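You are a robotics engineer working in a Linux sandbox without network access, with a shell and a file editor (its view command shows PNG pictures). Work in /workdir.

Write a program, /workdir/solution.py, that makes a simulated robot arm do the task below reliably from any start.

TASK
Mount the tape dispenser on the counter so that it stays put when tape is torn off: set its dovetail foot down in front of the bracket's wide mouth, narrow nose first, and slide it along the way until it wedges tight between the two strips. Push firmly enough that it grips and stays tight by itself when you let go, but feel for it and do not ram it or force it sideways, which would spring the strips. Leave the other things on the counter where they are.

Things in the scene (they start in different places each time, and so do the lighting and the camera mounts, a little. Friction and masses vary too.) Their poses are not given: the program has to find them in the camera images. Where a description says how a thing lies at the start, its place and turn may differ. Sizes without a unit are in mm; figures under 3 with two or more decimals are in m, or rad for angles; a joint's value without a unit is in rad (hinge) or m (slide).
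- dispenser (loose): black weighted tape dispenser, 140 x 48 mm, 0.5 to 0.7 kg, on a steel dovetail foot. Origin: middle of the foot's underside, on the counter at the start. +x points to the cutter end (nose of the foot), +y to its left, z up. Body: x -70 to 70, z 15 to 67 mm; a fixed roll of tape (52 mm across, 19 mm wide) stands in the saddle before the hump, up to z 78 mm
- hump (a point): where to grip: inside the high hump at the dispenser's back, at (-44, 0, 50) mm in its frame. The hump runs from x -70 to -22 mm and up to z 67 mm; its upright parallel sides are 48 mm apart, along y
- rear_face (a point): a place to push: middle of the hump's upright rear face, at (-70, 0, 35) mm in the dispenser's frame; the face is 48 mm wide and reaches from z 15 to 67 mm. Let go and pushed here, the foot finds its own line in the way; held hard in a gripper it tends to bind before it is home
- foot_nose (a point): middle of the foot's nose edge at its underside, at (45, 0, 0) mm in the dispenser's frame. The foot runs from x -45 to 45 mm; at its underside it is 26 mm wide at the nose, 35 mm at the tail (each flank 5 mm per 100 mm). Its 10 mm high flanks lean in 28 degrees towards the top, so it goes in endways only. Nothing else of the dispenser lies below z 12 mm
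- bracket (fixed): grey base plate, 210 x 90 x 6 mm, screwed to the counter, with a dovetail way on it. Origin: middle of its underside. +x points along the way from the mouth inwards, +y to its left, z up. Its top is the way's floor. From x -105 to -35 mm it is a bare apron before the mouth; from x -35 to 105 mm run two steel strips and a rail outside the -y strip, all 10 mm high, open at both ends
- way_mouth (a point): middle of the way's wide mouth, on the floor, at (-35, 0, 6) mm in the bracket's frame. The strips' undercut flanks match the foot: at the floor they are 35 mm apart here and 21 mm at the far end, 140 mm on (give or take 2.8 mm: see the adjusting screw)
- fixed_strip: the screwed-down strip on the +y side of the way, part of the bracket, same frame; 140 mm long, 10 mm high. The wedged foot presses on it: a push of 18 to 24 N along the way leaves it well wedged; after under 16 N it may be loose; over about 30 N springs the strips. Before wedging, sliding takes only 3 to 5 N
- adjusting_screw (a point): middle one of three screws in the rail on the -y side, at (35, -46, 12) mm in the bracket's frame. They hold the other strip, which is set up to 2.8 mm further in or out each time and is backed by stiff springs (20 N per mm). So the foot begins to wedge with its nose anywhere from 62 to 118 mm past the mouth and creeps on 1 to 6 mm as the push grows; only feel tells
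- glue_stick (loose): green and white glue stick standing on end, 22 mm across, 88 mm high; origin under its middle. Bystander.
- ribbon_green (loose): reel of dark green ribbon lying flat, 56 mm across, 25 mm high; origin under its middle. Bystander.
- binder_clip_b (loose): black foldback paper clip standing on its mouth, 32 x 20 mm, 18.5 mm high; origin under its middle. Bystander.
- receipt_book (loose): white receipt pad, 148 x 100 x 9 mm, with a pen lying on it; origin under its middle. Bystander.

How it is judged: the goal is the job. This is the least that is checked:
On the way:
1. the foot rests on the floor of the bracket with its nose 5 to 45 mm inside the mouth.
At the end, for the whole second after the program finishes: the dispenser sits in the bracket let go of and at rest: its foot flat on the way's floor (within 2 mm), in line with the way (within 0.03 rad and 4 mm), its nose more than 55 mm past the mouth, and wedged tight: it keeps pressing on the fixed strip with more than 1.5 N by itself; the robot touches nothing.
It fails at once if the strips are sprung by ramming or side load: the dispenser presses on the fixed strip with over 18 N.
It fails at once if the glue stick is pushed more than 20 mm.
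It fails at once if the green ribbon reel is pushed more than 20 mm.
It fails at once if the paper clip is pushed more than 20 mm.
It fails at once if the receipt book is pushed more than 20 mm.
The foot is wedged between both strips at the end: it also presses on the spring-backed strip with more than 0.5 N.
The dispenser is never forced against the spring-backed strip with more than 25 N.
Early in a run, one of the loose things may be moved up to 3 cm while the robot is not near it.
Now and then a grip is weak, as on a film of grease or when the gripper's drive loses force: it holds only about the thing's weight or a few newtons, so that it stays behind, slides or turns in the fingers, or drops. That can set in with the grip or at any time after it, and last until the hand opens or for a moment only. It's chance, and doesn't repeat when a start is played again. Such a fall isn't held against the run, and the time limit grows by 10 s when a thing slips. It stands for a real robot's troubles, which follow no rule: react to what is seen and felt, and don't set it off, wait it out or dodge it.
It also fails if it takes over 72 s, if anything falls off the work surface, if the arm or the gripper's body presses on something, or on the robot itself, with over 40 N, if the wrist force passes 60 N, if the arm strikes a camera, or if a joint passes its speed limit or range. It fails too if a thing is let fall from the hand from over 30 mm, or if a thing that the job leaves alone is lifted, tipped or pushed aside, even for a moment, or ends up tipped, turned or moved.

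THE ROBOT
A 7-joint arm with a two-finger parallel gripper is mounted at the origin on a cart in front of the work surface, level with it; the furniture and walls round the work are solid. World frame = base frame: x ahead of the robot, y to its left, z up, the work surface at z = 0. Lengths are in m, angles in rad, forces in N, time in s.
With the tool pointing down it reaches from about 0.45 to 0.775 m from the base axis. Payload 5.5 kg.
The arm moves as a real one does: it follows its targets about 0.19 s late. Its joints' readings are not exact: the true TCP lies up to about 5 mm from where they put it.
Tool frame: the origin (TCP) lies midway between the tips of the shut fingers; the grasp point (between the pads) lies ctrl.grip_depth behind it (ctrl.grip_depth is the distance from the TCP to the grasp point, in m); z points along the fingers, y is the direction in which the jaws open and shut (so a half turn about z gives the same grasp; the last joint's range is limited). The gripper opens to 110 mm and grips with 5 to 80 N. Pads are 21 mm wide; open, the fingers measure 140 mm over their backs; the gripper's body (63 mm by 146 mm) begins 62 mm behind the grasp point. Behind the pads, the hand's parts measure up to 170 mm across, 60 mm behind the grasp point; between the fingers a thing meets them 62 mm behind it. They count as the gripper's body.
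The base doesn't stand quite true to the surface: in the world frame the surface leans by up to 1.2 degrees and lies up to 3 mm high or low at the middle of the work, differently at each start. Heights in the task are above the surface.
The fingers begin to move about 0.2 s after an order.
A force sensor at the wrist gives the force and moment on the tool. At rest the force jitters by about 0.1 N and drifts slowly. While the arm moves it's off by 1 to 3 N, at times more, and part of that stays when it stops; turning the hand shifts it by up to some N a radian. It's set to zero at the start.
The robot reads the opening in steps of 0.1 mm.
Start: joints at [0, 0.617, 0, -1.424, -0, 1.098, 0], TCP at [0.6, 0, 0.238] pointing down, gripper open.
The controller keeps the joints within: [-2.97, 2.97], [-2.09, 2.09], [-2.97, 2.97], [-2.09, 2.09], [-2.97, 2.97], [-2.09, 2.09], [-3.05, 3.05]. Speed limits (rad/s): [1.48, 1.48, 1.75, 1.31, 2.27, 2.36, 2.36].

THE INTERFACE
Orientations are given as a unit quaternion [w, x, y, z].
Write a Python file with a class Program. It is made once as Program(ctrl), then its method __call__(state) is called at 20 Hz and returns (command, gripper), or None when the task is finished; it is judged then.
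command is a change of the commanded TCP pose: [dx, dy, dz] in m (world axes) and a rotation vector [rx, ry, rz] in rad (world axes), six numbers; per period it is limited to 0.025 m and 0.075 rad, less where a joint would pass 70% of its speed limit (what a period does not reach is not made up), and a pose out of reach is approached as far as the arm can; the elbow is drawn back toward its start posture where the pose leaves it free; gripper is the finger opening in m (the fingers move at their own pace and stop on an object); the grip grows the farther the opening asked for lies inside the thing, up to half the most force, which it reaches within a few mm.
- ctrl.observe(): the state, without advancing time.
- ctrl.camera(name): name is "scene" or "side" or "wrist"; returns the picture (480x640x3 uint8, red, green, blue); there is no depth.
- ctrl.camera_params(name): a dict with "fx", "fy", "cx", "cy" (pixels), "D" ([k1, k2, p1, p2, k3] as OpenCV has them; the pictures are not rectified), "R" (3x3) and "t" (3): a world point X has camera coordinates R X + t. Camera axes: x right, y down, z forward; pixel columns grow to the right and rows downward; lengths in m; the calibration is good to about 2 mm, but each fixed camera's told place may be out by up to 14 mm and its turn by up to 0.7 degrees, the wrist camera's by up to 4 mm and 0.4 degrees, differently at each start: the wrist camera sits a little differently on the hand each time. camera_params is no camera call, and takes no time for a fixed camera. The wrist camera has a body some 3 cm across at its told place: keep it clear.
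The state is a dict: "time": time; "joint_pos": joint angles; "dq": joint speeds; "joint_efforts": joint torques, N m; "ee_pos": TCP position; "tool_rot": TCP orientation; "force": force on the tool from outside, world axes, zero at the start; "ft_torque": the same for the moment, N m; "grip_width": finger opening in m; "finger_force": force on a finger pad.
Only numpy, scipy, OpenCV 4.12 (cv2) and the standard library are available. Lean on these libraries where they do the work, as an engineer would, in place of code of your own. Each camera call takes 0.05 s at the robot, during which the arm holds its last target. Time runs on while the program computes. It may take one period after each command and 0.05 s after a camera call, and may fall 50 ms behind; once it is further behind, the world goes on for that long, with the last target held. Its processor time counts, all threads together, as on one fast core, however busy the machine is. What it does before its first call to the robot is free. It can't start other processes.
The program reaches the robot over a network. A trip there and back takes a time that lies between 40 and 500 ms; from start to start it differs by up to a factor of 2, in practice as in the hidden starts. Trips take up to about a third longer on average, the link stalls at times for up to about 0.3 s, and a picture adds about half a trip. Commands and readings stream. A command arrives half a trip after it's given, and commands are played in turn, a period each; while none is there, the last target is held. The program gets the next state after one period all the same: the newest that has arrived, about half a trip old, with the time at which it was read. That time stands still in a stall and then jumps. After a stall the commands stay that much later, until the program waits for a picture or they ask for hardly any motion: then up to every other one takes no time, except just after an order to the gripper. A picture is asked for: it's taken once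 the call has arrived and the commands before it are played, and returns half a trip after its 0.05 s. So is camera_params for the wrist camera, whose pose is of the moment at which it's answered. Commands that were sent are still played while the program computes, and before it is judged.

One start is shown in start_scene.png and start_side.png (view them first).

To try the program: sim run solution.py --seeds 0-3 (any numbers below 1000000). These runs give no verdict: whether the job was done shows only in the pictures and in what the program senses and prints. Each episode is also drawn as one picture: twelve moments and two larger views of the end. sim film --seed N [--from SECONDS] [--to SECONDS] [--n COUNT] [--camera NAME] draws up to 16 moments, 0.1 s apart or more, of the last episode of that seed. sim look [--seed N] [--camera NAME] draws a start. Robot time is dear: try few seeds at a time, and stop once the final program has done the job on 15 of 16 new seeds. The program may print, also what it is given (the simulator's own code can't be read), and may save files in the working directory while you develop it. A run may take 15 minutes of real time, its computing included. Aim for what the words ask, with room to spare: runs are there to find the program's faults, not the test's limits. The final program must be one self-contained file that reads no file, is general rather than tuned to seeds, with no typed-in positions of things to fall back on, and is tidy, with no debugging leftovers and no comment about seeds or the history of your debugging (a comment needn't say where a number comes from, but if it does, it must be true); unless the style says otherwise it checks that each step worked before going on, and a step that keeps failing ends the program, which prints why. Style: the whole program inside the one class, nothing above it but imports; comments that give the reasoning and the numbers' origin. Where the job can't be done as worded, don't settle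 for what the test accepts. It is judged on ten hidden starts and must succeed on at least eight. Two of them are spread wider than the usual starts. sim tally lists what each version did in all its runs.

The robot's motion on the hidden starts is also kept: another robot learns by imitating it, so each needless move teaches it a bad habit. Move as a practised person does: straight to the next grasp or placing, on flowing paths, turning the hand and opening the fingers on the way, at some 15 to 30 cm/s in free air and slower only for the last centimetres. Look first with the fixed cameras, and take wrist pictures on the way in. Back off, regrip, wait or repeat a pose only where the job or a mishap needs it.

View /workdir/start_scene.png

View /workdir/start_side.png

```bash
cd /workdir; ls -la; sim --help; sim run --help; sim look --help; sim film --help; nproc; python3 -c "import cv2,scipy,numpy;print(cv2.__version__,scipy.__version__,numpy.__version__)"
```

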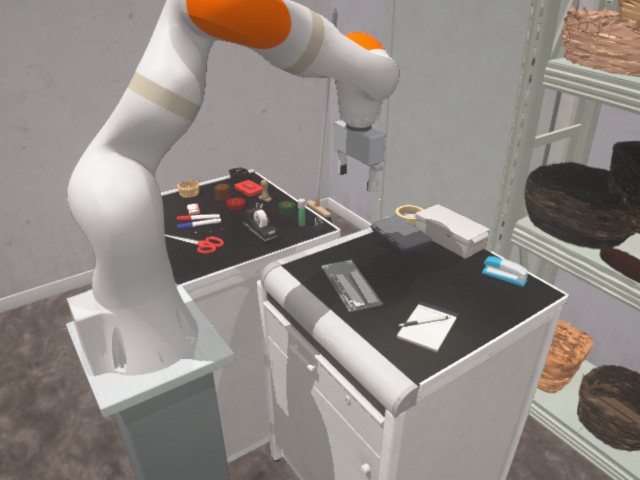

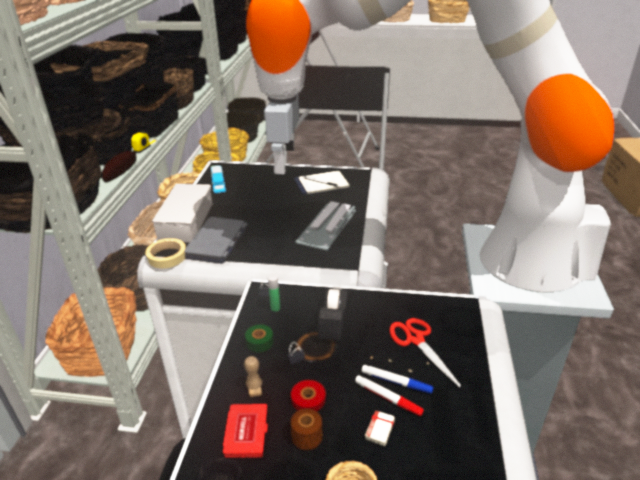

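```text
total 904
drwxr-xr-x  3 agent agent   4096 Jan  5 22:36 .
drwxr-xr-x 23 root  root    4096 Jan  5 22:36 ..
drwxr-xr-x  2 agent agent   4096 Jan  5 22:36 pics
-rw-r--r--  1 agent agent 411711 Jan  1  1970 start_scene.png
-rw-r--r--  1 agent agent 497488 Jan  1  1970 start_side.png
usage: sim [-h] {run,look,film,tally} ...

positional arguments:
  {run,look,film,tally}

options:
  -h, --help            show this help message and exit
usage: sim run [-h] [--seeds SEEDS] [--film] program

positional arguments:
  program

options:
  -h, --help     show this help message and exit
  --seeds SEEDS
  --film
usage: sim look [-h] [--seed SEED] [--camera CAMERA]

options:
  -h, --help       show this help message and exit
  --seed SEED
  --camera CAMERA
usage: sim film [-h] [--seed SEED] [--from START] [--to STOP] [--n N]
                [--camera CAMERA]

options:
  -h, --help       show this help message and exit
  --seed SEED
  --from START
  --to STOP
  --n N
  --camera CAMERA
4
4.12.0 1.16.1 2.3.5
```

```bash
cd /workdir; for s in 0 1 2 3 4 5; do sim look --seed $s; done; sim look --seed 0 --camera wrist; sim look --seed 0 --camera side; ls -la pics; sim tally
```

```text
picture: /workdir/pics/look_1.png
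picture: /workdir/pics/look_2.png
picture: /workdir/pics/look_3.png
picture: /workdir/pics/look_4.png
picture: /workdir/pics/look_5.png
picture: /workdir/pics/look_6.png
picture: /workdir/pics/look_7.png
picture: /workdir/pics/look_8.png
total 3500
drwxr-xr-x 2 agent agent   4096 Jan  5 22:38 .
drwxr-xr-x 3 agent agent   4096 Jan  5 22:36 ..
-rw-r--r-- 1 agent agent 402575 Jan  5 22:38 look_1.png
-rw-r--r-- 1 agent agent 421806 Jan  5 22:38 look_2.png
-rw-r--r-- 1 agent agent 424482 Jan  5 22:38 look_3.png
-rw-r--r-- 1 agent agent 418720 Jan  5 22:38 look_4.png
-rw-r--r-- 1 agent agent 423651 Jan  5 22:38 look_5.png
-rw-r--r-- 1 agent agent 434077 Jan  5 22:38 look_6.png
-rw-r--r-- 1 agent agent 538521 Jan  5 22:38 look_7.png
-rw-r--r-- 1 agent agent 496860 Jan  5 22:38 look_8.png
no runs yet
```

```bash
cd /workdir; python3 -c "
import cv2,numpy as np
I=[cv2.imread(f'pics/look_{i}.png') for i in range(1,9)]
cv2.imwrite('m.png',np.vstack([np.hstack(I[0:3]),np.hstack(I[3:6])]))
cv2.imwrite('m2.png',np.hstack(I[6:8]))"
```

View /workdir/m.png

View /workdir/m2.png

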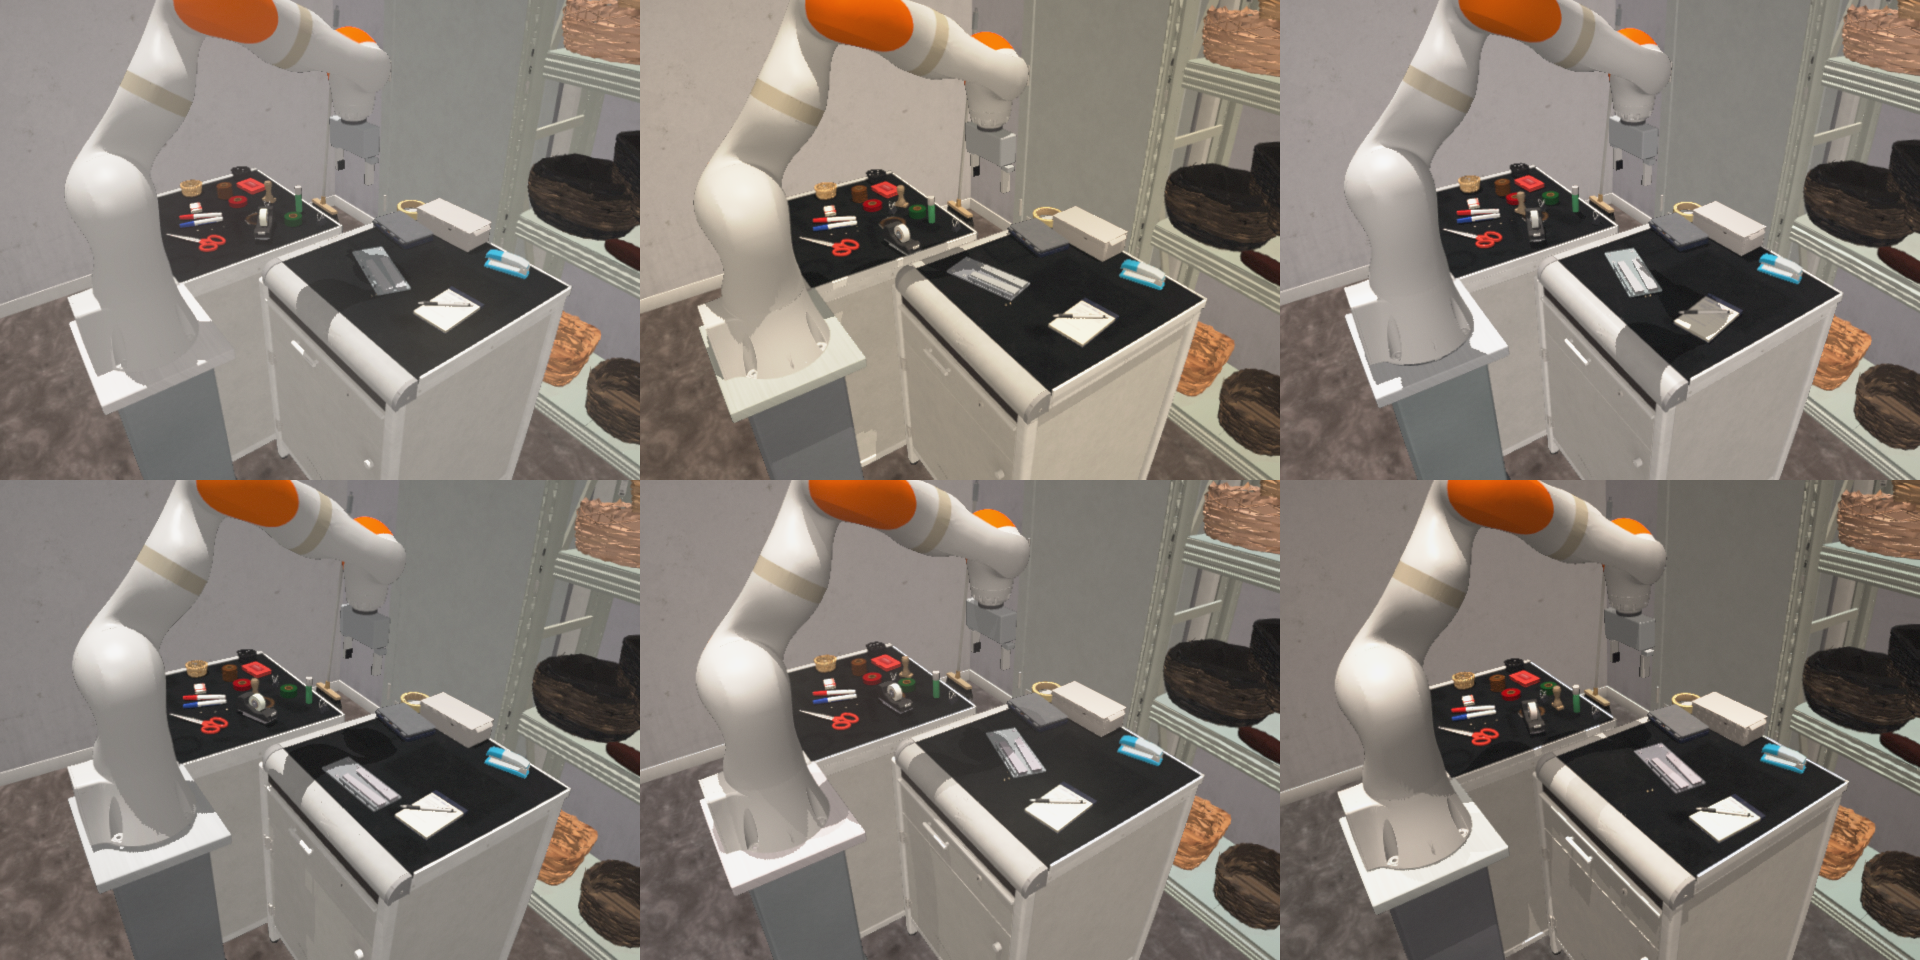

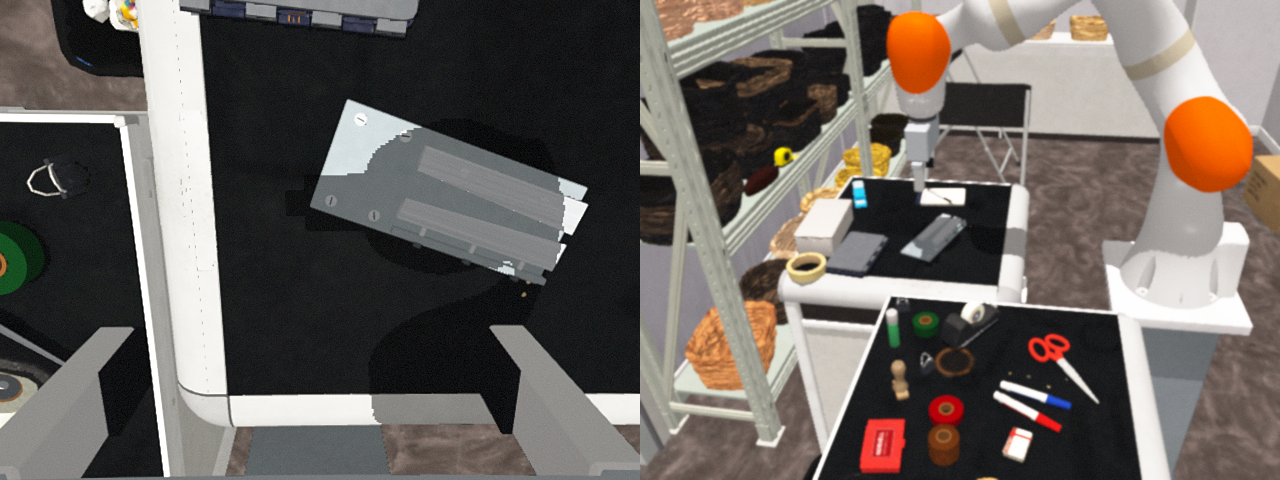

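```bash
cd /workdir; mkdir -p data; cat > probe0.py <<'E'
import numpy as np, cv2, pickle, time, os
class Program:
    def __init__(s,c):
        s.c=c
    def __call__(s,st):
        c=s.c; print(st, c.grip_depth, [a for a in dir(c) if a[0]!='_'])
        d={}
        for n in ('scene','side','wrist'):
            im=c.camera(n); print(c.observe()['time']); p=c.camera_params(n); print(n,p,c.observe()['time'])
            print('pos',-np.array(p['R']).T@np.array(p['t']))
            d[n]=(im,p)
        pickle.dump(d,open('/workdir/data/p0.pkl','wb'))
        return None
E
sim run probe0.py --seeds 0
```

```text
seed 0: ran (2.36 s)
  peaks (forces smoothed over 0.04 s; joint_speed as a share of its limit): {'wrist_N': 0.03, 'joint_speed': 0.0}
  printed:
    {'time': 0.0, 'joint_pos': array([-2.52728489e-05,  6.17286138e-01,  4.83362981e-05, -1.42438998e+00,
           -7.54283824e-08,  1.09823268e+00,  4.76446534e-05]), 'dq': array([-2.17114371e-03, -1.03157666e-03, -2.09543393e-03, -3.79119371e-05,
            1.31859190e-03,  3.58007602e-03,  3.00229944e-04]), 'joint_efforts': array([-6.77321546e-01, -6.01609544e+01, -7.61660388e-01,  2.48336554e+01,
           -6.78988504e-01, -1.60605699e-02,  1.07065456e-02]), 'ee_pos': array([6.00051366e-01, 1.18942563e-05, 2.37522170e-01]), 'tool_rot': array([8.41928574e-04, 1.67454120e-05, 9.99999645e-01, 1.39815214e-05]), 'force': array([0., 0., 0.]), 'ft_torque': array([-0.00137955, -0.00089234, -0.00207506]), 'finger_force': 0.0, 'grip_width': 0.110522} 0.0125 ['IKError', 'camera', 'camera_params', 'grip_depth', 'observe']
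    0.1917
    scene {'fx': 523.7008609823637, 'fy': 523.7008609823637, 'cx': 321.5232210258765, 'cy': 241.33319528477884, 'D': array([-0.11238066,  0.        ,  0.        ,  0.        ,  0.        ]), 'R': array([[ 0.82366084, -0.56561715, -0.0407439 ],
           [-0.3143869 , -0.39565593, -0.86291208],
           [ 0.47195731,  0.72355623, -0.50370892]]), 't': array([-0.40685086,  0.23261299,  1.21056883])} 0.1917
    pos [-0.16309921 -1.01400174  0.79392218]
    0.525
    side {'fx': 538.4426573085242, 'fy': 538.4426573085242, 'cx': 317.8703810735475, 'cy': 245.4029335608553, 'D': array([-0.02039573,  0.        ,  0.        ,  0.        ,  0.        ]), 'R': array([[-0.98907827, -0.14721327, -0.00724031],
           [-0.07680423,  0.55670407, -0.82715276],
           [ 0.12579857, -0.81756274, -0.5619305 ]]), 't': array([0.51780292, 0.06914154, 1.31963933])} 0.525
    pos [0.35144924 1.11662402 0.80248526]
    0.825
    wrist {'fx': 456.13777896600965, 'fy': 456.13777896600965, 'cx': 324.6800806345026, 'cy': 247.77616604021833, 'D': array([0.03383395, 0.        , 0.        , 0.        , 0.        ]), 'R': array([[-8.07655199e-04, -9.99999570e-01,  4.55294842e-04],
           [-9.51916889e-01,  9.08302885e-04,  3.06355041e-01],
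           [-3.06355323e-01, -1.85973608e-04, -9.51917214e-01]]), 't': array([-0.00493048,  0.53245258,  0.56597909])} 0.9917
    pos [ 0.68023733 -0.00530884  0.37564795]
1 run
```

```bash
cd /workdir; cat > util.py <<'E'
import numpy as np, cv2, pickle
def proj(p,X):
    X=np.asarray(X,float); c=X@np.array(p['R']).T+p['t']; x=c[...,0]/c[...,2]; y=c[...,1]/c[...,2]
    k=1+p['D'][0]*(x*x+y*y)
    return np.stack([p['fx']*x*k+p['cx'],p['fy']*y*k+p['cy']],-1)
def back(p,uv,z=0):
    K=np.array([[p['fx'],0,p['cx']],[0,p['fy'],p['cy']],[0,0,1]])
    n=cv2.undistortPoints(np.array(uv,float).reshape(-1,1,2),K,p['D']).reshape(-1,2)
    d=np.c_[n,np.ones(len(n))]@p['R']; o=-p['R'].T@p['t']
    return o+d*((z-o[2])/d[:,2])[:,None]
def top(im,p,x0,x1,y0,y1,res,z=0):
    X,Y=np.meshgrid(np.arange(x0,x1,res),np.arange(y1,y0,-res))
    uv=proj(p,np.stack([X,Y,0*X+z],-1)).astype(np.float32)
    return cv2.remap(im,uv[...,0],uv[...,1],cv2.INTER_CUBIC)
def gam(im,g=.5): return (255*(im/255.)**g).astype(np.uint8)
def save(n,im): cv2.imwrite(n,im[...,::-1] if im.ndim==3 else im)
E
python3 -c "
from util import *
d=pickle.load(open('data/p0.pkl','rb'))
save('m.png',gam(np.hstack([top(*d[n],0,0.95,-.45,.85,.0012) for n in ('scene','side')]),.7))
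print(back(d['side'][1],[[318,328],[334,313],[355,310]],.05))
"
for s in 1 2 3 4 5 6 7 8 9 10 11 12; do sim look --seed $s --camera side; done >/dev/null
python3 -c "
from util import *
I=[cv2.resize(gam(cv2.imread(f'pics/look_{i}.png')[170:410,200:420],.6),None,fx=2.2,fy=2.2,interpolation=cv2.INTER_CUBIC) for i in range(9,21)]
cv2.imwrite('m2.png',np.vstack([np.hstack(I[i:i+4]) for i in (0,4,8)]))"
```

View /workdir/m.png

View /workdir/m2.png

```text
[[0.47572727 0.31686215 0.05      ]
 [0.44919429 0.2669343  0.05      ]
 [0.40643242 0.251327   0.05      ]]
```

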